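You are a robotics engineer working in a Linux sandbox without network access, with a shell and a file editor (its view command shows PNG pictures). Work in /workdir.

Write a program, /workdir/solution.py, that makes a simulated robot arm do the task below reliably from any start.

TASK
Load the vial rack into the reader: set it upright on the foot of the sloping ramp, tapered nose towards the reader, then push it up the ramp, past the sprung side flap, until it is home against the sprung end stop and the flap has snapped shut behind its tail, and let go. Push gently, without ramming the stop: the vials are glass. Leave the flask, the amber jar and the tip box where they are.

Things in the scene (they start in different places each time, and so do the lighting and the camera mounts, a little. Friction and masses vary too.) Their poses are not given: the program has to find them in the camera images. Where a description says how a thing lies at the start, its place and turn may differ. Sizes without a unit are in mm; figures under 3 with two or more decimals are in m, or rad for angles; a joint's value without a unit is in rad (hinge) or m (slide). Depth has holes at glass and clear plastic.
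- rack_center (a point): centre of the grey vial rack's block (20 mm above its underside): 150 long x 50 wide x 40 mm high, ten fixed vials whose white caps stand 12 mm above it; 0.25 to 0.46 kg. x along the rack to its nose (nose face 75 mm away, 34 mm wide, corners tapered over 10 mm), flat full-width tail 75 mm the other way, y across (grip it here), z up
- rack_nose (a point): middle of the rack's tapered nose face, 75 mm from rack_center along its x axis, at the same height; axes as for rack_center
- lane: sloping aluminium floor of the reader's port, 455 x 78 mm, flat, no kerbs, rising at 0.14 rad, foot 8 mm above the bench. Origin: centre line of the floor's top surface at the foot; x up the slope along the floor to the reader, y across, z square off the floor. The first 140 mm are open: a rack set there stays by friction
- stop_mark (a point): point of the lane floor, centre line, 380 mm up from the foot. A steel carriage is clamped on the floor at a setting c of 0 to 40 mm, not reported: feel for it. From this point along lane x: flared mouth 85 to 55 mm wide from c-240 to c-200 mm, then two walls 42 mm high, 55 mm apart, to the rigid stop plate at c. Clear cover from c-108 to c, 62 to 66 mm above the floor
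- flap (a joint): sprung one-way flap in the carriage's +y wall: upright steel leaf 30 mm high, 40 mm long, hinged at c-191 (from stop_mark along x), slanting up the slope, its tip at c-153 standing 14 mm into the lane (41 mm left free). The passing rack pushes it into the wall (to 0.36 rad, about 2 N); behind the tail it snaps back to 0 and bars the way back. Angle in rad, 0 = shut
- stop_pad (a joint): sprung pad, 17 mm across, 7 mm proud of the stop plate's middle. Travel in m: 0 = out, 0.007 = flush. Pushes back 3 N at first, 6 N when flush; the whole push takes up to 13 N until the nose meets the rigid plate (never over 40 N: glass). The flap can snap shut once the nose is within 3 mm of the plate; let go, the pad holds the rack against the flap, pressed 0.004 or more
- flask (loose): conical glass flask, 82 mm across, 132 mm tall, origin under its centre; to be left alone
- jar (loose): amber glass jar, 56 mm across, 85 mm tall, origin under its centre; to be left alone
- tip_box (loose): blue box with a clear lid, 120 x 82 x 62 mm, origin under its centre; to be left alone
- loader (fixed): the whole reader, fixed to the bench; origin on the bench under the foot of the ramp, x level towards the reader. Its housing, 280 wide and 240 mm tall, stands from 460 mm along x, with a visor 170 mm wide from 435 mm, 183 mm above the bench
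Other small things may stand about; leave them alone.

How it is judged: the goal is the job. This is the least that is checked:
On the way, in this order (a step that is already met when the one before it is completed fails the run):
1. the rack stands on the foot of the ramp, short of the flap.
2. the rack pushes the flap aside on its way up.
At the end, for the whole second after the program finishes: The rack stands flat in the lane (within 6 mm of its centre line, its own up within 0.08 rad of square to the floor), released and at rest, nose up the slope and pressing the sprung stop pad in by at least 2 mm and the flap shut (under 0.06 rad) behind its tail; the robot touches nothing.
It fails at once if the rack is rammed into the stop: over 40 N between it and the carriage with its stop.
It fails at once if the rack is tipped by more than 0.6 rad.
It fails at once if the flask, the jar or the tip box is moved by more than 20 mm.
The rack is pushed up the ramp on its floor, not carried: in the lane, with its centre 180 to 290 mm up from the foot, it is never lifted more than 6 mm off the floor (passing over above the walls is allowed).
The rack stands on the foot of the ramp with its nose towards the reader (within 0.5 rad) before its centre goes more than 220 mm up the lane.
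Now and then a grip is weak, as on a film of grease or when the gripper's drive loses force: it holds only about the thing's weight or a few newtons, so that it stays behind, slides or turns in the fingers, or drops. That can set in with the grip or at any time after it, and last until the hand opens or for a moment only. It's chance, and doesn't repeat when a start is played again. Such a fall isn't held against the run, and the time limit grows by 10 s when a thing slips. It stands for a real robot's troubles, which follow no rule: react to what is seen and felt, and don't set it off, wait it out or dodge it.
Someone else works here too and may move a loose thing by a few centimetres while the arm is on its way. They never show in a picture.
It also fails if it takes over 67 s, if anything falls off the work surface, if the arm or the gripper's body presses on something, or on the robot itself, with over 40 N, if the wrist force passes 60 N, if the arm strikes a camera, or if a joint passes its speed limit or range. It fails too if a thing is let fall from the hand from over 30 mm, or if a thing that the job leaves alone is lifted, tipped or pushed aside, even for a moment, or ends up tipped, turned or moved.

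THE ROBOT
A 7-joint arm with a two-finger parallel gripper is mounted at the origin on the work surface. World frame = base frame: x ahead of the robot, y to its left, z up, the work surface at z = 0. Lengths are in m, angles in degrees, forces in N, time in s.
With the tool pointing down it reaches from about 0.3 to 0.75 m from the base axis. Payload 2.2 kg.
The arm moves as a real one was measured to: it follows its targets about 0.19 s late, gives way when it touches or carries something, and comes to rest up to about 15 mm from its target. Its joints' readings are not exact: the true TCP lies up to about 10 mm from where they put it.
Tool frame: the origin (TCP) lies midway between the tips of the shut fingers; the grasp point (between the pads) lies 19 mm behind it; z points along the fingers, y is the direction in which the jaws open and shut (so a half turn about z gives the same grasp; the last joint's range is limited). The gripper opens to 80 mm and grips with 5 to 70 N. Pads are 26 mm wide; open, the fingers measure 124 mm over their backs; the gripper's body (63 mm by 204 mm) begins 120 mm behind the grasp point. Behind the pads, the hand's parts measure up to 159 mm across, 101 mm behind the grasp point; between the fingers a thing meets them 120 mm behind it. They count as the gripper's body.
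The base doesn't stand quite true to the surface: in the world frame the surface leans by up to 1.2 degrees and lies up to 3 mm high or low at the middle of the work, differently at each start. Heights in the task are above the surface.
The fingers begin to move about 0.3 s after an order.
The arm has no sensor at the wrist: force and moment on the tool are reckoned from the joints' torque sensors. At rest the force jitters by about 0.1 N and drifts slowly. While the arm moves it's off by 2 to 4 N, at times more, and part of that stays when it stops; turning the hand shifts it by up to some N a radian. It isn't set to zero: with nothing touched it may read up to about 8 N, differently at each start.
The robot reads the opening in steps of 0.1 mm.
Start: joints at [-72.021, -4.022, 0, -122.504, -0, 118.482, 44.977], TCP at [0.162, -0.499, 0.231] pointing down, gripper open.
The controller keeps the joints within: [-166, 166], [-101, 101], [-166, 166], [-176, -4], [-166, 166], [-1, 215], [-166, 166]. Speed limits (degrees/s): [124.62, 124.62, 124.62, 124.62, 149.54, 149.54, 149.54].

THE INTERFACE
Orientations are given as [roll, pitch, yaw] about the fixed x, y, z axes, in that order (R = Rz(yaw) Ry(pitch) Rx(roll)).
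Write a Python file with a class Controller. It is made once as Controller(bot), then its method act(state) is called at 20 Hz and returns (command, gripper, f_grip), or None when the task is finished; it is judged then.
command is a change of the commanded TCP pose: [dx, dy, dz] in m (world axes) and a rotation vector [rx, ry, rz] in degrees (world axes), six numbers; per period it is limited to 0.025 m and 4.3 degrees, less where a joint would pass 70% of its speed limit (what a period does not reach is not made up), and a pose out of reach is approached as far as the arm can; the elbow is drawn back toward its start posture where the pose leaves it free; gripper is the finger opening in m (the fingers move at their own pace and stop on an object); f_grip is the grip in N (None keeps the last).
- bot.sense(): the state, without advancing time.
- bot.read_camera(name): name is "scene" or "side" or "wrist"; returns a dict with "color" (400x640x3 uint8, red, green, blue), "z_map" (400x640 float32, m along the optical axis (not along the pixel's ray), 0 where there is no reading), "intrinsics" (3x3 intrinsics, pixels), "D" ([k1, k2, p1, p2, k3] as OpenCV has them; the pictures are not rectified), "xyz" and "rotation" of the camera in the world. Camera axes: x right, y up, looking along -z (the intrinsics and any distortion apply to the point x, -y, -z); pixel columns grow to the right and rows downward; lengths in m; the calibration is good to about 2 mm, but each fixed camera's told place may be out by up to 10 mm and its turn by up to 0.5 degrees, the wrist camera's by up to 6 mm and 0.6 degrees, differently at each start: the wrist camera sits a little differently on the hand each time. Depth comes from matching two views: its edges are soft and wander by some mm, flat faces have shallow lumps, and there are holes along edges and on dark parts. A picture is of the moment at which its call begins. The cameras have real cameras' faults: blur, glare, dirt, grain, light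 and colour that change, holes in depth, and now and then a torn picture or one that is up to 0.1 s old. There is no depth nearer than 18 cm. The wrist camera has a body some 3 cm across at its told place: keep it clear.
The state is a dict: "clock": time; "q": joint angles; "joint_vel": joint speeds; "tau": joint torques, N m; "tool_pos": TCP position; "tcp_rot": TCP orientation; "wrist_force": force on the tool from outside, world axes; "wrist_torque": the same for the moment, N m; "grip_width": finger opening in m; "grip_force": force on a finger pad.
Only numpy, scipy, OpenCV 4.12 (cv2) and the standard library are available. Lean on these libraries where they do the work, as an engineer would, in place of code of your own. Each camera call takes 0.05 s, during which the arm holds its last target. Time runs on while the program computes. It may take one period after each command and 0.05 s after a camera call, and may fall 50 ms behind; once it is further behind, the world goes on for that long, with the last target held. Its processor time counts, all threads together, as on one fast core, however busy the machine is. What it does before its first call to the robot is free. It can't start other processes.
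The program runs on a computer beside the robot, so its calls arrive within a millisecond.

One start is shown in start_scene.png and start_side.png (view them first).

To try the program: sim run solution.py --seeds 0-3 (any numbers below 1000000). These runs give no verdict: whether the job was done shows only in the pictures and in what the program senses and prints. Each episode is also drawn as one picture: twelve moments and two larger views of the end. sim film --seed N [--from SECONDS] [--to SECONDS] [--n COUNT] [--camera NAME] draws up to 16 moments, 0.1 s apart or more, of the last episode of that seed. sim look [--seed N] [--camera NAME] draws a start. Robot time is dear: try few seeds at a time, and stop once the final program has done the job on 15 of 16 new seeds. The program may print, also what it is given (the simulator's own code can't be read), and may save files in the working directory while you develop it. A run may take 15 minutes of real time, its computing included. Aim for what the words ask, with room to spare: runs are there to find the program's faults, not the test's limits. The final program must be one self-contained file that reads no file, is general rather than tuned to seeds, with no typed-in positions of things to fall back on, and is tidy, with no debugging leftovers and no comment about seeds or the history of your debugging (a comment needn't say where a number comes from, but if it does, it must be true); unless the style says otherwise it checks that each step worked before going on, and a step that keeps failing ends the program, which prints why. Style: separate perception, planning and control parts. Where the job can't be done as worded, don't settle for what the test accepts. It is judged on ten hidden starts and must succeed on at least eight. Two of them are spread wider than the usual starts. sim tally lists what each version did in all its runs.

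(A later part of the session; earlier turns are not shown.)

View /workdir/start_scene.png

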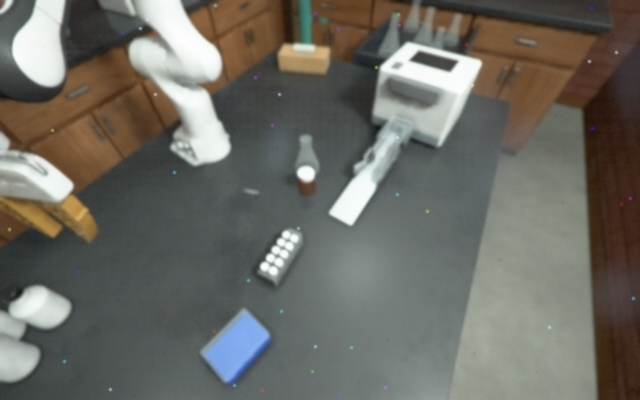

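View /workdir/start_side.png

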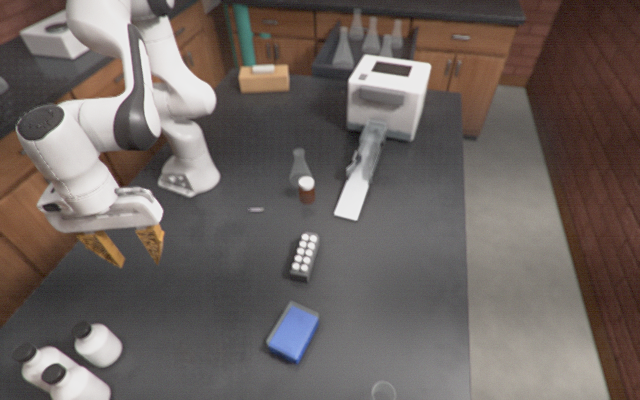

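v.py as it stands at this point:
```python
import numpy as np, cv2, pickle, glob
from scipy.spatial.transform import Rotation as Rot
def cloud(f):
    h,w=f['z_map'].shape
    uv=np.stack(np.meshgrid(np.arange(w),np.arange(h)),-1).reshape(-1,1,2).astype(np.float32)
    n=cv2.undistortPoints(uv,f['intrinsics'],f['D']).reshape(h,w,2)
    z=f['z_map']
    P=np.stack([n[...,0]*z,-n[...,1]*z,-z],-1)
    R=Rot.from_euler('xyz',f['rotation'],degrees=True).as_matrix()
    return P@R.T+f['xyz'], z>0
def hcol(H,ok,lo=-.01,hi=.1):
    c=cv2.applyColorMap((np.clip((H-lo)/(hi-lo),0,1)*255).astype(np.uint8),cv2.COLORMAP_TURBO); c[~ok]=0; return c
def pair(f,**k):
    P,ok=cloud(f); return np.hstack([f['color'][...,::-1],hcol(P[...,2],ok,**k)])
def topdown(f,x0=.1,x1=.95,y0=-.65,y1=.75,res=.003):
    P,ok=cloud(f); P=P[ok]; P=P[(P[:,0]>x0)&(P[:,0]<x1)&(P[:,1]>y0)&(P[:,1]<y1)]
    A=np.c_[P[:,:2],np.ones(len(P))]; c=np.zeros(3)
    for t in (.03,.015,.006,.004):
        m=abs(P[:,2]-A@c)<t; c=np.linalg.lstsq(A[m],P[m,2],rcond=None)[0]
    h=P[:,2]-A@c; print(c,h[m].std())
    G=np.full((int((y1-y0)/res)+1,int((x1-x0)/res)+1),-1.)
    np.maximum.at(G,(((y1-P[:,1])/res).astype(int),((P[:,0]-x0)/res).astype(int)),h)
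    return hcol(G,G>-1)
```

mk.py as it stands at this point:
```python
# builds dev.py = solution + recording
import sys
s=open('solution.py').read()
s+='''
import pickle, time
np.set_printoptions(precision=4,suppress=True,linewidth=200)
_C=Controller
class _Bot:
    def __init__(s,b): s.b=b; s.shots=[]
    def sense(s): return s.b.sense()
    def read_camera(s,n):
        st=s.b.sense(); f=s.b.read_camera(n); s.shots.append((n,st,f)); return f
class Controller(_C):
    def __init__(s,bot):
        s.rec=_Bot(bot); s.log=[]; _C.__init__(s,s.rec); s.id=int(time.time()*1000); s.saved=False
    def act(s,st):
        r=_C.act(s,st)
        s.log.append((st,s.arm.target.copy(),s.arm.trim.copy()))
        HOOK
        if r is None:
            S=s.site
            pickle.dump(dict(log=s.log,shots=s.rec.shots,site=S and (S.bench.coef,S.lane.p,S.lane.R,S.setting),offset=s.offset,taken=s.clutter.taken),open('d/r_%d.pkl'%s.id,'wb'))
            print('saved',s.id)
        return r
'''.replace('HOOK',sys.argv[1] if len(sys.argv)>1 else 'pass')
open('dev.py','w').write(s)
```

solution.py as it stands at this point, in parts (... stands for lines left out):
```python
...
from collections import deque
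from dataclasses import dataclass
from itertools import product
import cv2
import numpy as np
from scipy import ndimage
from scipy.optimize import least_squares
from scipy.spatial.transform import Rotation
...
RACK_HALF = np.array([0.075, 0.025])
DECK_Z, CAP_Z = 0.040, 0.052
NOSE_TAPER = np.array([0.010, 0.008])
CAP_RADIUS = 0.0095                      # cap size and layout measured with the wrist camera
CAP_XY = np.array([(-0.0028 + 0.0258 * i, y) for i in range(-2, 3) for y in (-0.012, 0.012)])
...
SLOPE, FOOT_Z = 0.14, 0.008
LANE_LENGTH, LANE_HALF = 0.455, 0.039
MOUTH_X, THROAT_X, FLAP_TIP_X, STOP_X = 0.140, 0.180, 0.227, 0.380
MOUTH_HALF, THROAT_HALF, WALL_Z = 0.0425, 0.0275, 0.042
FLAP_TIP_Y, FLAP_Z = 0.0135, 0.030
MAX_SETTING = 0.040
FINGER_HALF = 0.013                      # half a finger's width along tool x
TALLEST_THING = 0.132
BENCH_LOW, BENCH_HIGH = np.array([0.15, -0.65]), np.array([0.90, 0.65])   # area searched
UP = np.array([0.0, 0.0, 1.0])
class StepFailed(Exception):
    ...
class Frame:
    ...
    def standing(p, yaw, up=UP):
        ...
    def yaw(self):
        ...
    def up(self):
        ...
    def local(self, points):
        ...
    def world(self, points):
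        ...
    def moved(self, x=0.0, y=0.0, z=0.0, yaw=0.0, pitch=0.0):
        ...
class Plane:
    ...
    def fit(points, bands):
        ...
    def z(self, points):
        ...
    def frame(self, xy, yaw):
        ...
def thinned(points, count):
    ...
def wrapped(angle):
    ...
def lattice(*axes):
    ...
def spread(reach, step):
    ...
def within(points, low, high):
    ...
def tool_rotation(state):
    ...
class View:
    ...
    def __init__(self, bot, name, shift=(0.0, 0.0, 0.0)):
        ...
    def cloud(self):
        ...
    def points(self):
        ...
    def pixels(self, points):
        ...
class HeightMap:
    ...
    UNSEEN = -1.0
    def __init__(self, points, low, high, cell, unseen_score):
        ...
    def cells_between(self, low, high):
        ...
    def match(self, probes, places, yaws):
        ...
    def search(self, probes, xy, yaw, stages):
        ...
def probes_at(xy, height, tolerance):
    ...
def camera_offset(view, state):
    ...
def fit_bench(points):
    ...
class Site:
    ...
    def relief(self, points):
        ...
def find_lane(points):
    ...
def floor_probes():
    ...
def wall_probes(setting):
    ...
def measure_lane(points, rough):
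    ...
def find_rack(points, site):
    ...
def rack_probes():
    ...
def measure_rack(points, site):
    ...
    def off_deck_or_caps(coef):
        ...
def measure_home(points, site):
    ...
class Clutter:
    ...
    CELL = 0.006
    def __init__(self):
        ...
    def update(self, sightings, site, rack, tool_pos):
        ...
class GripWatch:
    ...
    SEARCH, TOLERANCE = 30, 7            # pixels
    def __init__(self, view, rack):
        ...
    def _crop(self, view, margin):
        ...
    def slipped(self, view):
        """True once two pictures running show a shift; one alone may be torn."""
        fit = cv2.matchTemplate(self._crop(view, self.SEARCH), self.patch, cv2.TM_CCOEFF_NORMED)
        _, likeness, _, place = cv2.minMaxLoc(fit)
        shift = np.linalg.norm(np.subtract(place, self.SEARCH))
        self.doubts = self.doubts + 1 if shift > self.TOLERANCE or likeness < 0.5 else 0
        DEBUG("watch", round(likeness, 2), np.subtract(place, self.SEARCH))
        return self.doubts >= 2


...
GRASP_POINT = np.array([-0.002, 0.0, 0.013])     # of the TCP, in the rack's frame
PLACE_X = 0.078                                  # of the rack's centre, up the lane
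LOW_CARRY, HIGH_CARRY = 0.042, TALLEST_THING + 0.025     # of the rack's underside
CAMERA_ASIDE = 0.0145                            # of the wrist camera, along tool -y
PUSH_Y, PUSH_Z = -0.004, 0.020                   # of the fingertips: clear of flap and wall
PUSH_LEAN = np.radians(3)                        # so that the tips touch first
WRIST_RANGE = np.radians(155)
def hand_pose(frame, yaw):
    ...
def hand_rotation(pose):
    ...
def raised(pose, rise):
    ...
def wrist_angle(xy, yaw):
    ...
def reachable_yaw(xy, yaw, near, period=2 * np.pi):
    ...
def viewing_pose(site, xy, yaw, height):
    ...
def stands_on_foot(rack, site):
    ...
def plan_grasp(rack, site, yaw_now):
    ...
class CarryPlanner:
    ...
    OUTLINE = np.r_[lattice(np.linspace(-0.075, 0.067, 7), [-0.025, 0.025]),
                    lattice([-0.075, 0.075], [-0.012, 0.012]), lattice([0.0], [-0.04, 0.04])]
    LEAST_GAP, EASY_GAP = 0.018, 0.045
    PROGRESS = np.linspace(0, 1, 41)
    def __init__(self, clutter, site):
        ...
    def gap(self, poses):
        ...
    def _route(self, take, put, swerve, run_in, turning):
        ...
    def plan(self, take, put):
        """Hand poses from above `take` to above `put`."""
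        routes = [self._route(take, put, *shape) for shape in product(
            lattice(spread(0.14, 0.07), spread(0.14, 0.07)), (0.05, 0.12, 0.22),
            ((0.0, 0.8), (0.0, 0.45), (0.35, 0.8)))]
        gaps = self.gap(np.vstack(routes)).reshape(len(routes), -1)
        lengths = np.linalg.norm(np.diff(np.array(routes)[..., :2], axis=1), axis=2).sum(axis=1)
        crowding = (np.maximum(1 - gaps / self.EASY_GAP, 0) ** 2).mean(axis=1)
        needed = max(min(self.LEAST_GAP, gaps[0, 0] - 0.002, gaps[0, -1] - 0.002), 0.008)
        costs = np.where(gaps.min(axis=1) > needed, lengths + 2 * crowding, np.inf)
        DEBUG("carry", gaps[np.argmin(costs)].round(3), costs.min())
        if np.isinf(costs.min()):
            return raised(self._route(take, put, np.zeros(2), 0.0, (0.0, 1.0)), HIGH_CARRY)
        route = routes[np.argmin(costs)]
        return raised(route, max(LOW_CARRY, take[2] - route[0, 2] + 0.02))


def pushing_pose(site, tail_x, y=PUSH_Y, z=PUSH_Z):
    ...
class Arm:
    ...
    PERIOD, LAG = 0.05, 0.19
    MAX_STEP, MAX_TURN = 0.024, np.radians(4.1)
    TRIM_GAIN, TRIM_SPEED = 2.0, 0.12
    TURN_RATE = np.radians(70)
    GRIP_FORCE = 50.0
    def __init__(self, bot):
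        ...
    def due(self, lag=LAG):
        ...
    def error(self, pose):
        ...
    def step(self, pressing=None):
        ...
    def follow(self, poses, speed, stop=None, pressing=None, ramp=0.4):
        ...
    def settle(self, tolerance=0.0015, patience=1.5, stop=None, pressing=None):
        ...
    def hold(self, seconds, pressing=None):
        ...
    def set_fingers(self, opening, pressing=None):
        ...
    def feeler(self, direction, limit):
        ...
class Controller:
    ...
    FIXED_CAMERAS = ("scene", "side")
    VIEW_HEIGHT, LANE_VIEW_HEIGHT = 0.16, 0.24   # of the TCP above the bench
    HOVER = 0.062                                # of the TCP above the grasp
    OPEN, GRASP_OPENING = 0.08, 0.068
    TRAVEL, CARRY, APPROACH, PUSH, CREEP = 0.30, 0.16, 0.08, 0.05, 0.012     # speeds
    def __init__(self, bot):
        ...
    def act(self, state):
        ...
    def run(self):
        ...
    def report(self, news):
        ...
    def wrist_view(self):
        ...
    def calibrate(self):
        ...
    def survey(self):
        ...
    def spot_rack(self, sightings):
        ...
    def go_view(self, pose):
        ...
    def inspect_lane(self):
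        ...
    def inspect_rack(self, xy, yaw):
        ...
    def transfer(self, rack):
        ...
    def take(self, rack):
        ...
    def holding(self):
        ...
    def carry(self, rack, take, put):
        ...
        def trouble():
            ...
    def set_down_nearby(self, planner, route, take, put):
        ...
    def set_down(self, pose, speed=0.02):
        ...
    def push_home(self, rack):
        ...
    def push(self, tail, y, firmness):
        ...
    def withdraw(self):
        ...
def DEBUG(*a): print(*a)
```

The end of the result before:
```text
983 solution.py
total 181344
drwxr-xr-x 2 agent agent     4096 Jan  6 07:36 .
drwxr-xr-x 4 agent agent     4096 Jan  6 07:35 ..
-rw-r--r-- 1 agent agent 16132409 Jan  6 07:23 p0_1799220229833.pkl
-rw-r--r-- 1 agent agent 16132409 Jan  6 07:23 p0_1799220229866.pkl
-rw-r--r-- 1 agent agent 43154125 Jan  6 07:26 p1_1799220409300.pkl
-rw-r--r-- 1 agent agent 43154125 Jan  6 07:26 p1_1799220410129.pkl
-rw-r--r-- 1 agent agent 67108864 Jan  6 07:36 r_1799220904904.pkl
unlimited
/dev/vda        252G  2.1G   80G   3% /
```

```bash
cd /workdir; rm d/r_*; python3 - <<'E'
s=open('mk.py').read()
s=s.replace("s.shots.append((n,st,f))","s.shots.append((n,st,dict(f,z_map=(np.minimum(f['z_map'],6)*1e4).astype(np.uint16),color=f['color'])))")
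s=s.replace("shots=s.rec.shots","shots=[(n,st,dict(f,color=cv2.imencode('.jpg',f['color'])[1],z_map=cv2.imencode('.png',f['z_map'])[1])) for n,st,f in s.rec.shots]")
open('mk.py','w').write(s)
s=open('solution.py').read()
s=s.replace('''        DEBUG("watch", round(likeness, 2), np.subtract(place, self.SEARCH))
''','''        if shift > 2 or likeness < .8: DEBUG("watch", round(likeness, 2), np.subtract(place, self.SEARCH))
''').replace('gaps[np.argmin(costs)].round(3), costs.min())','gaps[np.argmin(costs)][::4].round(3), gaps[np.argmin(costs)].min(), costs.min())')
open('solution.py','w').write(s)
E
cat >> v.py <<'E'
def load(i=-1):
    g=sorted(glob.glob('d/r_*'))[i] if i<1000 else f'd/r_{i}.pkl'
    d=pickle.load(open(g,'rb'))
    for n,st,f in d['shots']:
        f['color']=cv2.imdecode(f['color'],1); f['z_map']=cv2.imdecode(f['z_map'],-1).astype(np.float32)/1e4
    return d
E
python3 mk.py; sim run dev.py --seeds 2
cat > a.py <<'E'
from v import *
import sys
np.set_printoptions(precision=1,suppress=True,linewidth=170)
d=load(int(sys.argv[1])); b,p,R,c=d['site']
for st,t,tr in d['log'][::4]:
    if st['clock']>float(sys.argv[2]): print('%.2f'%st['clock'],(st['tool_pos']-p)@R*1000,(t[:3]-st['tool_pos'])@R*1000,tr[:3]@R*1000,np.degrees(tr[3:]),st['wrist_force']@R,'%.4f'%st['grip_width'])
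w=[x for x in d['shots'] if x[0]=='wrist']
T=cv2.resize(np.rot90(d['taken']).astype(np.uint8)*255,(462,800),interpolation=0)
fx=[x for x in d['shots'] if x[0]!='wrist'][-2:]
cv2.imwrite('m.png',np.vstack([np.hstack([np.vstack([pair(w[-1][2],hi=.12),pair(w[3][2])]),np.dstack([T]*3)]),np.hstack([np.vstack([pair(x[2]) for x in fx]),np.zeros((800,462,3),np.uint8)])]))
E
python3 a.py -1 10
```

View /workdir/m.png

```text
seed 2: ran (39.65 s, 0.5 s of it while the program computed)
  peaks (forces smoothed over 0.04 s; joint_speed as a share of its limit): {'wrist_N': 11.41, 'joint_speed': 0.3}; upsets: ['rack was moved 19 mm at 6.3 s']
  printed:
    offset [-0.0046  0.0001 -0.0022]
    lane fit 0.7800336480140686 0.8212366700172424
      4.6 s  lane measured, carriage set at 25 mm
    rack fit 0.8169363737106323 0.7723906636238098
    rack 7.2333 [ 0.4786 -0.373  -0.0017] 90.40156703258002 in lane [-0.2214  0.0949  0.0188] 8.060814704854563
    rack fit 0.7769503593444824 0.7485169768333435
    hover 9.9333 [ 0.0013  0.0021 -0.0007] -0.3991900206268551
    at grasp 11.9833 [ 0.0007 -0.0012  0.0022 -0.0015  0.0018 -0.0012]
    gripped 12.5833 [-0.0012  0.0002  0.0007  0.0007  0.0052  0.0016] 0.047975000000000004 49.906335175037384
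    carry [0.025 0.043 0.052 0.063 0.05  0.042 0.032 0.052 0.068 0.051 0.041] 0.024746938814745396 0.394631353286331
    carried 18.4333 True [-0.0025 -0.0006  0.0023 -0.0029 -0.0022 -0.0005] 0.047975000000000004 49.902043640613556 [-0.2192  0.8578 -2.2476]
    down 19.5333 [ 0.0021 -0.0004  0.0015 -0.0023  0.0012  0.0001] False [-2.8414  2.185  -6.359 ]
    rack fit 0.8126047849655151 0.7713319063186646
    rack 22.1833 [ 0.6133 -0.0929  0.0198] 82.14164223634567 in lane [ 0.0743 -0.0009 -0.0017] -0.19911009137978394
     22.2 s  the rack stands on the foot of the ramp
    creep 30.9333
    pushed 35.5333 False [ 0.0081 -0.0045  0.0208] 0.030000000000000013
    home 0.23272888750251428 29
     38.1 s  the rack is home and the flap is shut
    saved 1799221010261
seed 2 drawn, picture: /workdir/pics/film_6_2.png
1 run
10.18 [-213.9   89.6   91.7] [ 0.2  3.8 -5. ] [ 1.3 -0.3  4.2] [ 0.  -0.4  0.4] [-0.7  2.9 -4.1] 0.0680
10.38 [-213.1   90.8   90.5] [ -1.9   2.7 -17. ] [1.3 0.8 3.5] [-0.1 -0.3  0.4] [-0.6  2.6 -3.7] 0.0680
10.58 [-211.9   94.5   82.3] [ -4.8  -1.  -24.8] [0.8 0.9 1.7] [-0.2 -0.3  0.4] [-0.7  2.9 -3.4] 0.0680
10.78 [-213.2   96.1   65.1] [ -5.   -2.7 -22.8] [-0.   0.4 -0.3] [-0.3 -0.3  0.3] [ 0.   2.8 -3.8] 0.0680
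10.98 [-215.6   96.5   46.3] [ -3.6  -3.  -13.1] [-0.8 -0.4 -1.9] [-0.4 -0.4  0.2] [-0.9  2.6 -3.9] 0.0680
11.18 [-217.6   96.3   32.9] [-1.8 -2.9 -2. ] [-1.5 -1.4 -2.5] [-0.5 -0.5  0. ] [-0.2  2.8 -3.8] 0.0680
11.38 [-218.5   95.9   28.1] [-0.9 -2.4  2.8] [-2.  -2.5 -1.7] [-0.6 -0.5 -0.2] [-0.3  3.1 -3.2] 0.0680
11.58 [-218.8   95.1   28.3] [-0.6 -1.7  2.6] [-2.2 -3.3 -0.6] [-0.7 -0.5 -0.4] [-0.3  3.2 -3.2] 0.0680
11.78 [-218.7   94.8   28.3] [-0.7 -1.3  2.6] [-2.5 -3.9  0.4] [-0.7 -0.5 -0.5] [-0.3  3.  -3. ] 0.0680
11.98 [-218.7   94.3   28.5] [-0.8 -0.9  2.4] [-2.8 -4.2  1.4] [-0.8 -0.5 -0.6] [-0.3  3.1 -2.9] 0.0680
12.18 [-219.    93.4   29.3] [-0.4  0.1  1.6] [-3.  -4.3  2.2] [-0.8 -0.4 -0.6] [-0.2  2.9 -3.3] 0.0680
12.38 [-219.4   92.7   29.9] [-0.   0.7  1. ] [-3.1 -4.3  2.7] [-0.8 -0.3 -0.5] [-0.3  2.9 -3.3] 0.0618
12.58 [-219.5   92.3   30.2] [0.2 1.1 1.6] [-3.  -4.2  3. ] [-0.8 -0.2 -0.5] [-0.6  2.7 -4.5] 0.0480
13.03 [-219.6   92.2   30.3] [ 2.7  0.9 19. ] [-2.9 -3.8  3.7] [-0.7 -0.1 -0.5] [-0.7  2.9 -6.4] 0.0480
13.28 [-219.8   89.3   37.8] [ 6.   3.4 34.8] [-2.4 -3.3  6. ] [-0.7 -0.  -0.5] [-0.5  3.4 -7.2] 0.0480
13.53 [-217.1   86.4   64.3] [ 5.7  8.2 13.1] [-1.2 -1.6 10.3] [-0.6  0.2 -0.5] [-0.5  3.9 -5.9] 0.0480
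13.78 [-214.2   87.9   77.6] [18.  22.6 -2.4] [-0.2  0.6 11.1] [-0.6  0.3 -0.5] [-0.6  2.  -6.9] 0.0480
14.03 [-200.4  104.4   73.6] [35.1 28.6 -2.7] [ 0.4  1.4 11.1] [-0.6  0.3 -0.5] [-1.2  2.6 -7.4] 0.0480
14.28 [-170.   127.6   69.2] [41.8 14.5 -3.4] [ 1.2  2.  11.1] [-0.7  0.3 -0.5] [-1.   3.4 -7.1] 0.0480
14.53 [-128.5  138.8   65.5] [38.2 -4.1 -5.1] [ 1.8  2.3 11.1] [-0.7  0.2 -0.5] [-0.6  3.8 -6.7] 0.0480
14.78 [-87.  134.7  61.5] [ 31. -19.  -6.] [ 2.2  2.2 11. ] [-0.8  0.1 -0.5] [-0.2  4.3 -7.2] 0.0480
15.03 [-50.5 121.4  57.4] [ 25.3 -30.7  -6.1] [ 2.4  1.7 10.8] [-0.8  0.1 -0.6] [-0.   4.5 -6.9] 0.0480
15.28 [-18.7 100.2  58.1] [ 22.2 -37.1 -10.8] [ 2.4  0.7 10.5] [-0.8  0.1 -0.6] [ 0.1  4.3 -6.6] 0.0480
15.53 [ 9.2 71.4 54.7] [ 22.2 -36.7 -11.3] [ 2.4 -0.1  9.9] [-0.8  0.1 -0.6] [ 0.4  4.3 -5.7] 0.0480
15.78 [36.5 43.  49.6] [ 23.7 -32.6 -10.3] [ 2.5 -1.   9.5] [-0.8  0.1 -0.6] [-0.2  4.2 -6.6] 0.0480
16.03 [64.9 17.6 44.6] [ 12.5 -17.6  -7.6] [ 2.7 -2.3  8.8] [-0.9  0.2 -0.6] [ 0.5  3.9 -5.3] 0.0480
16.28 [82.9  4.3 39.7] [-3.6 -4.8 -3.1] [ 1.6 -4.7  7.4] [-0.9  0.3 -0.6] [ 0.1  2.3 -6.6] 0.0480
16.53 [83.9  0.4 37.5] [-4.7 -0.8 -0.8] [-0.5 -5.3  6.9] [-1.1  0.4 -0.5] [ 0.2  2.6 -6.7] 0.0480
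16.78 [80.4 -0.9 36.9] [-1.4  0.4 -1.5] [-1.3 -5.3  6.7] [-1.2  0.5 -0.4] [-0.1  2.9 -6.7] 0.0480
17.03 [78.3 -0.5 36. ] [-1.   0.3 -8.9] [-1.4 -5.2  6.5] [-1.   0.4 -0.3] [ 0.   2.7 -6.9] 0.0480
17.28 [73.9  2.2 29.7] [ 2.1 -2.2 -8.7] [-0.9 -5.6  5.5] [-0.5  0.1 -0.1] [ 0.2  3.1 -6.8] 0.0480
17.53 [67.7  1.3 22.5] [ 8.3 -1.3 -1.5] [ 1.6 -6.2  4.3] [ 0.3 -0.6  0.2] [-0.6  3.1 -7.5] 0.0480
17.78 [71.8 -1.3 20.9] [4.2 1.3 0.1] [ 4.  -6.   4.3] [ 0.6 -1.   0.3] [-0.3  3.6 -6.8] 0.0480
18.03 [75.9 -2.8 20.3] [0.1 2.8 0.7] [ 4.3 -5.   4.5] [ 0.6 -1.2  0.4] [-0.5  3.2 -6.7] 0.0480
18.28 [76.4 -2.5 19.1] [-0.4  2.5  1.9] [ 4.2 -3.9  5.1] [ 0.6 -1.3  0.4] [-0.1  3.1 -6.3] 0.0480
18.53 [76.6 -2.3 18.3] [-0.7  2.3  1.5] [ 3.9 -3.   5.4] [ 0.5 -1.4  0.4] [ 0.1  3.2 -6.3] 0.0480
18.73 [76.7 -1.9 17.4] [-0.9  2.  -1.4] [ 3.5 -2.1  5.5] [ 0.4 -1.4  0.4] [ 0.2  3.2 -6.2] 0.0480
18.93 [76.4 -0.4 15.2] [-0.8  0.5 -3.2] [ 3.1 -1.7  5.5] [ 0.4 -1.4  0.4] [ 0.6  3.1 -6.1] 0.0480
19.13 [76.1  1.4 12.8] [-0.5 -1.3 -2.7] [ 2.9 -1.9  5.6] [ 0.3 -1.3  0.4] [ 0.7  3.5 -6.6] 0.0480
19.33 [75.9  2.3 11.6] [-0.3 -2.3 -1.5] [ 2.9 -2.7  5.5] [ 0.2 -1.3  0.3] [ 0.9  3.3 -6.5] 0.0480
19.53 [75.9  2.2 11.6] [-0.3 -2.1 -1.6] [ 2.8 -3.6  5.5] [ 0.2 -1.3  0.4] [ 0.9  3.2 -6.5] 0.0480
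19.73 [75.7  2.2 11.6] [-0.2 -2.2 -1.5] [ 2.8 -4.5  5.5] [ 0.1 -1.3  0.4] [ 0.8  3.3 -6.5] 0.0480
19.93 [75.7  1.8 11.7] [-0.1 -1.8 -1.6] [ 2.9 -5.3  5.5] [ 0.1 -1.2  0.4] [ 1.2  2.9 -3.9] 0.0541
20.13 [76.   0.5 12.3] [-0.4 -0.4 -2.3] [ 2.9 -5.7  5.5] [ 0.1 -1.1  0.4] [ 1.2  3.4 -4.3] 0.0675
20.33 [75.9 -0.2 12.7] [1.3 0.  9.7] [ 2.7 -5.7  4.8] [ 0.1 -1.   0.4] [ 1.1  3.6 -4.4] 0.0680
20.53 [76.1 -4.6 17.4] [ 7.7  3.4 52. ] [ 2.7 -5.5  4.7] [ 0.1 -1.   0.3] [ 0.3  3.1 -6. ] 0.0680
20.73 [79.8 -9.6 49.6] [ 9.4  7.7 60.5] [ 2.9 -5.1  5.8] [ 0.1 -0.9  0.3] [-0.3  4.  -5.5] 0.0680
20.93 [ 86.1 -13.4 102.8] [ 4.3 10.6 15.7] [ 3.3 -3.9  7.1] [ 0.2 -0.8  0.3] [ 1.1  3.3 -2.5] 0.0680
21.13 [ 90.3 -10.5 125.4] [1.3 2.5 1.1] [ 3.8 -1.1  6.3] [ 0.3 -0.3 -0.1] [ 1.1  3.4 -3.6] 0.0680
21.33 [ 95.4  -8.5 128.2] [-2.8 -4.9  6.5] [ 3.2 -0.5  5.5] [-0.   0.1 -0.2] [ 0.7  3.6 -4.5] 0.0741
21.53 [ 99.  -10.1 136.3] [-5.6 -6.9  4.2] [ 1.9 -1.1  5.3] [-0.5  0.4 -0.3] [ 0.9  3.3 -4. ] 0.0799
21.73 [100.8 -14.1 144.1] [-7.3 -2.9 -3.7] [-0.7 -2.4  4.4] [-1.   0.7 -0.5] [ 0.9  3.3 -3.1] 0.0800
21.93 [ 97.5 -16.2 143.8] [-4.1 -0.8 -3.4] [-3.  -3.   2.8] [-1.2  0.9 -0.6] [-0.1  2.8 -3.5] 0.0800
22.13 [ 93.1 -17.4 141. ] [ 0.3  0.4 -0.6] [-3.5 -3.   2.2] [-1.3  0.9 -0.6] [-0.1  2.4 -3.6] 0.0800
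22.38 [ 91.9 -18.  139.6] [-13.    2.9  -7. ] [-3.1 -2.7  2.4] [-1.3  0.9 -0.6] [ 0.7  2.5 -3.3] 0.0800
22.58 [ 81.1 -16.5 137. ] [-40.1   6.6 -24.9] [-3.2 -2.6  2.2] [-1.3  0.9 -0.6] [ 0.3  2.7 -3.6] 0.0779
22.78 [ 47.8 -12.  121.7] [-51.5   8.1 -33.8] [-3.6 -2.4  1.6] [-1.1  0.8 -0.5] [ 2.1  3.3 -2.8] 0.0593
22.98 [-4.6 -3.1 95.8] [-20.9   2.2 -19.6] [-3.9 -2.4  1. ] [-0.9  0.7 -0.4] [-0.3  3.4 -3.7] 0.0394
23.18 [-37.6   4.4  77.7] [ 9.9 -5.1 -2.7] [-2.  -3.3  0.3] [-0.5  0.2 -0.2] [-1.1  3.7 -3.5] 0.0194
23.38 [-37.8   3.4  73.6] [10.1 -4.   1.4] [ 2.9 -5.4  0.7] [ 0.  -0.6  0.3] [ 0.2  3.9 -2.5] 0.0015
23.58 [-27.9  -1.6  73.3] [0.2 1.  1.7] [ 4.3 -5.6  1.3] [ 0.3 -1.   0.4] [ 0.1  3.9 -2.7] 0.0005
23.78 [-25.6  -3.6  73.7] [-2.1  3.   1.3] [ 3.5 -4.7  1.9] [ 0.5 -1.2  0.5] [-0.1  4.2 -2.8] 0.0005
23.98 [-27.6  -3.8  74.3] [ 0.1  3.2 -3.8] [ 3.2 -3.4  2.2] [ 0.5 -1.3  0.4] [ 0.3  3.9 -2.5] 0.0005
24.18 [-28.4  -3.4  73. ] [  1.3   2.8 -14. ] [ 3.4 -2.3  1.8] [ 0.5 -1.3  0.4] [ 0.6  3.2 -2.1] 0.0005
24.38 [-26.7  -1.1  65.2] [  0.2   0.5 -22.2] [ 3.5 -1.9  0.4] [ 0.5 -1.3  0.4] [ 0.   3.1 -2. ] 0.0005
24.58 [-25.4   0.7  49. ] [ -0.6  -1.3 -20.3] [ 3.3 -2.1 -1.2] [ 0.5 -1.2  0.4] [ 0.   3.  -2.4] 0.0005
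24.78 [-25.2   1.4  31.3] [ -0.5  -2.  -10.1] [ 3.  -2.6 -2.5] [ 0.5 -1.2  0.4] [-0.3  3.5 -2.9] 0.0005
24.98 [-25.3   1.2  19.8] [-0.4 -1.8  0.2] [ 2.8 -3.3 -2.7] [ 0.5 -1.2  0.4] [-0.6  2.8 -2.8] 0.0005
25.18 [-25.2   0.9  17. ] [-0.5 -1.6  3. ] [ 2.6 -4.  -1.6] [ 0.5 -1.2  0.3] [-0.3  2.8 -3. ] 0.0005
25.38 [-25.1   0.5  17.1] [-0.6 -1.2  2.9] [ 2.4 -4.5 -0.4] [ 0.4 -1.2  0.3] [-0.4  2.9 -3.2] 0.0005
25.58 [-25.1   0.5  17.1] [ 0.2 -1.1  2.9] [ 2.2 -5.   0.7] [ 0.4 -1.2  0.3] [-0.3  2.9 -3.1] 0.0005
25.78 [-24.8   0.4  17.2] [ 4.9 -1.   2.8] [ 2.  -5.4  1.8] [ 0.4 -1.2  0.3] [-0.4  2.9 -3.2] 0.0005
25.98 [-21.2  -0.7  17.2] [10.5 -0.   2.8] [ 2.4 -5.5  2.9] [ 0.3 -1.1  0.2] [-0.4  2.5 -3.1] 0.0005
26.18 [-13.7  -2.4  16.9] [13.   1.4  3.1] [ 3.4 -5.2  3.8] [ 0.2 -1.  -0. ] [-1.   2.6 -3.1] 0.0005
26.38 [-4.7 -5.  17.8] [14.   3.8  2.2] [ 4.6 -4.2  4.7] [ 0.  -0.9 -0.3] [-2.   3.5 -4.2] 0.0005
26.58 [ 6.1 -7.6 18.5] [13.2  6.   1.5] [ 5.9 -2.5  5.2] [-0.1 -0.7 -0.5] [-3.   3.4 -4.6] 0.0005
26.78 [18.4 -8.  18.9] [10.9  6.1  1.1] [ 6.6 -0.5  5.6] [-0.3 -0.6 -0.7] [-2.8  3.6 -3.7] 0.0005
26.98 [29.9 -6.6 19.4] [9.4 4.5 0.6] [6.8 1.2 5.8] [-0.4 -0.5 -0.7] [-2.   3.7 -3.7] 0.0005
27.18 [40.5 -5.1 19.8] [8.8 2.6 0.2] [6.6 2.3 6. ] [-0.6 -0.5 -0.7] [-1.8  3.6 -4. ] 0.0005
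27.38 [50.5 -3.9 20. ] [ 8.7  1.2 -0. ] [6.4 3.  6. ] [-0.7 -0.4 -0.7] [-1.7  4.  -4.1] 0.0005
27.58 [60.7 -3.4 20.2] [ 8.6  0.4 -0.2] [6.1 3.3 5.9] [-0.8 -0.4 -0.7] [-2.   3.4 -3.7] 0.0005
27.78 [70.6 -3.5 20.4] [ 8.6  0.2 -0.4] [5.8 3.4 5.8] [-0.9 -0.4 -0.6] [-1.2  3.1 -3.1] 0.0005
27.98 [80.3 -3.4 20.6] [ 8.9 -0.1 -0.6] [5.6 3.5 5.6] [-1.  -0.3 -0.6] [-1.5  3.  -3.6] 0.0005
28.18 [84.  -4.4 20.8] [15.3  0.6 -0.8] [6.6 3.7 5.4] [-1.  -0.3 -0.5] [-4.   2.6 -3.4] 0.0005
28.38 [92.6 -4.5 20.9] [16.7  0.5 -0.9] [8.9 4.  5.1] [-0.9 -0.3 -0.5] [-3.5  3.  -2.9] 0.0005
28.58 [107.3  -4.5  21.1] [11.9  0.5 -1.1] [10.3  4.1  4.8] [-0.8 -0.2 -0.4] [-2.8  2.3 -2.9] 0.0005
28.78 [121.6  -4.4  21.3] [ 7.6  0.4 -1.3] [10.1  4.3  4.4] [-0.7 -0.2 -0.4] [-2.4  1.9 -2. ] 0.0005
28.98 [131.5  -4.4  21.5] [ 7.8  0.4 -1.5] [9.4 4.4 4. ] [-0.7 -0.2 -0.5] [-2.   2.1 -2. ] 0.0005
29.18 [139.9  -4.3  21.5] [ 9.3  0.3 -1.5] [9.2 4.5 3.5] [-0.7 -0.3 -0.5] [-3.   2.2 -1.8] 0.0005
29.38 [149.5  -4.2  21.2] [ 9.7  0.2 -1.2] [9.3 4.6 3.1] [-0.6 -0.3 -0.5] [-2.8  3.1 -2.2] 0.0005
29.58 [159.9  -4.1  20.7] [ 9.4  0.1 -0.7] [9.3 4.6 2.8] [-0.6 -0.3 -0.5] [-2.5  3.3 -1.7] 0.0005
29.78 [170.2  -3.8  20.2] [ 9.1 -0.2 -0.2] [9.2 4.6 2.7] [-0.6 -0.3 -0.5] [-2.7  3.3 -2. ] 0.0005
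29.98 [180.2  -3.5  19.8] [ 9.  -0.5  0.2] [9.  4.5 2.7] [-0.6 -0.3 -0.5] [-3.1  3.3 -2.2] 0.0005
30.18 [190.3  -2.9  19.4] [ 8.9 -1.1  0.6] [8.9 4.2 2.8] [-0.6 -0.3 -0.5] [-2.2  2.8 -2.9] 0.0005
30.38 [200.3  -2.   19. ] [ 9. -2.  1.] [8.7 3.7 3.1] [-0.7 -0.3 -0.5] [-2.1  2.6 -2.8] 0.0005
30.58 [210.   -0.8  18.6] [ 7.6 -3.2  1.4] [8.5 2.8 3.5] [-0.7 -0.3 -0.4] [-2.3  2.4 -3.2] 0.0005
30.78 [218.8  -0.4  18.7] [ 2.8 -3.6  1.3] [8.4 1.5 4. ] [-0.7 -0.3 -0.4] [-1.8  2.8 -3.7] 0.0005
30.98 [224.   -0.4  18.9] [-1.4 -3.6  1.1] [8.1 0.  4.5] [-0.7 -0.3 -0.4] [-2.2  2.8 -4.1] 0.0005
31.18 [224.9  -0.5  19. ] [ 0.1 -3.5  1. ] [ 8.1 -1.4  4.9] [-0.7 -0.3 -0.4] [-2.6  3.3 -4.5] 0.0005
31.38 [226.2  -0.7  19.2] [ 1.2 -3.3  0.8] [ 8.1 -2.8  5.3] [-0.7 -0.3 -0.4] [-2.6  3.7 -4.3] 0.0005
31.58 [229.   -1.7  20.1] [ 0.8 -2.3 -0.1] [ 8.1 -3.8  5.4] [-0.7 -0.2 -0.4] [-2.3  3.7 -4.6] 0.0005
31.78 [231.9  -2.9  21.1] [ 0.3 -1.1 -1.1] [ 8.1 -4.4  5.1] [-0.7 -0.1 -0.4] [-1.9  3.8 -4.3] 0.0005
31.98 [234.6  -3.7  21.8] [-0.  -0.3 -1.8] [ 8.1 -4.7  4.4] [-0.7  0.1 -0.4] [-1.7  4.  -4.7] 0.0005
32.18 [237.4  -3.8  22.1] [-0.4 -0.2 -2.1] [ 8.1 -4.8  3.6] [-0.7  0.2 -0.4] [-1.6  3.9 -4.9] 0.0005
32.38 [239.6  -3.8  22.1] [-0.2 -0.2 -2.1] [ 8.1 -4.9  2.8] [-0.7  0.4 -0.4] [-1.9  4.  -4.2] 0.0005
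32.58 [241.5  -3.8  22. ] [ 0.3 -0.2 -2. ] [ 8.1 -4.9  2. ] [-0.7  0.4 -0.4] [-2.5  4.8 -3.5] 0.0005
32.78 [242.5  -3.9  22. ] [ 1.7 -0.1 -2. ] [ 8.1 -5.   1.2] [-0.6  0.5 -0.4] [-3.2  4.8 -2.7] 0.0005
32.98 [242.6  -3.9  22. ] [ 4.  -0.1 -2. ] [ 8.1 -5.   0.4] [-0.6  0.5 -0.3] [-4.   5.1 -2.1] 0.0005
33.18 [242.6  -3.9  21.9] [ 6.4 -0.1 -1.9] [ 8.1 -5.1 -0.4] [-0.5  0.4 -0.3] [-4.8  5.2 -1.8] 0.0005
33.38 [242.7  -4.1  21.7] [ 8.7  0.1 -1.7] [ 8.1 -5.  -1.1] [-0.3  0.4 -0.3] [-5.7  5.5 -1.3] 0.0005
33.58 [243.   -4.1  21.7] [10.8  0.1 -1.7] [ 8.1 -5.  -1.7] [-0.2  0.4 -0.3] [-6.1  5.7 -0.7] 0.0005
33.78 [244.   -4.1  21.7] [12.2  0.1 -1.7] [ 8.1 -5.  -2.4] [-0.1  0.3 -0.3] [-6.6  5.6 -0.2] 0.0005
33.98 [244.9  -4.1  21.5] [13.7  0.1 -1.5] [ 8.1 -4.9 -3. ] [ 0.1  0.3 -0.3] [-7.3  5.1 -0.4] 0.0005
34.18 [245.9  -4.3  21.1] [15.1  0.3 -1.1] [ 8.1 -4.8 -3.5] [ 0.2  0.3 -0.3] [-7.8  5.  -0.4] 0.0005
34.38 [246.8  -4.4  21. ] [16.6  0.4 -1. ] [ 8.1 -4.7 -3.9] [ 0.3  0.3 -0.3] [-8.2  5.   0.1] 0.0005
34.58 [247.8  -4.4  21. ] [18.   0.4 -1. ] [ 8.1 -4.5 -4.3] [ 0.5  0.2 -0.3] [-8.6  4.8 -0.1] 0.0005
34.78 [249.3  -4.4  20.9] [18.9  0.4 -0.9] [ 8.1 -4.4 -4.7] [ 0.6  0.2 -0.4] [-8.5  4.9 -0.3] 0.0005
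34.98 [250.   -4.5  20.8] [20.6  0.5 -0.8] [ 8.1 -4.2 -5.1] [ 0.7  0.2 -0.4] [-9.8  5.3  0.6] 0.0005
35.18 [250.1  -4.4  20.8] [21.9  0.4 -0.8] [ 8.1 -4.  -5.4] [ 0.9  0.2 -0.4] [-10.6   5.5   0.9] 0.0005
35.38 [250.1  -4.5  20.8] [21.9  0.5 -0.8] [ 8.1 -3.8 -5.7] [ 1.   0.2 -0.4] [-10.8   5.3   1.1] 0.0005
35.58 [250.1  -4.4  20.8] [20.8  0.4 -0.8] [ 8.1 -3.7 -6. ] [ 1.1  0.1 -0.4] [-10.6   5.4   1.1] 0.0005
35.78 [250.   -4.4  20.7] [14.   0.4 -0.7] [ 8.1 -3.5 -6.3] [ 1.3  0.1 -0.4] [-9.1  4.3  0.4] 0.0005
35.98 [249.8  -4.4  20.1] [ 6.2  0.4 -0.1] [ 8.1 -3.3 -6.4] [ 1.4  0.1 -0.4] [-6.2  2.9 -0.9] 0.0005
36.18 [247.9  -4.3  18.8] [0.1 0.3 1.2] [ 8.1 -3.3 -6.1] [ 1.5  0.  -0.3] [-4.6  4.1 -1.4] 0.0005
36.38 [246.3  -3.9  16.9] [-5.9 -0.1  3.1] [ 8.1 -3.2 -5.3] [ 1.5 -0.1 -0.1] [-1.1  3.9 -3.2] 0.0005
36.58 [245.2  -3.5  15.5] [-7.2 -0.5  5. ] [ 7.6 -3.4 -3.8] [ 1.3 -0.3  0.2] [-0.1  4.  -3.6] 0.0005
36.78 [242.6  -4.2  15.7] [-5.7  0.2 10.8] [ 5.5 -3.4 -1.9] [ 1.1 -0.5  0.3] [ 0.1  3.6 -3.5] 0.0005
36.98 [240.2  -5.3  17. ] [-6.   1.3 22.6] [ 4.2 -3.2  0.6] [ 0.9 -0.6  0.4] [ 0.   3.6 -4. ] 0.0005
37.18 [237.8 -10.3  27.9] [-7.6  6.3 27.1] [ 3.4 -2.2  3.5] [ 0.8 -0.6  0.5] [ 0.2  2.7 -4.2] 0.0005
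37.38 [234.3 -11.6  46.8] [-10.6   7.6  22.5] [ 2.5 -0.6  5.8] [ 0.7 -0.4  0.5] [ 1.4  3.1 -3.8] 0.0005
37.58 [227.7 -10.4  65.5] [-12.    6.4  16.2] [1.5 0.9 7.1] [ 0.6 -0.2  0.6] [ 0.8  3.2 -2.6] 0.0005
37.78 [218.7  -8.6  80.2] [-7.6  4.6  8.4] [0.5 2.4 7.9] [ 0.5 -0.   0.7] [ 0.4  2.2 -3.1] 0.0005
37.98 [212.2  -6.9  89.4] [-2.   2.9  0.6] [-0.3  3.7  8. ] [0.3 0.2 0.8] [ 0.2  3.1 -2.7] 0.0005
```

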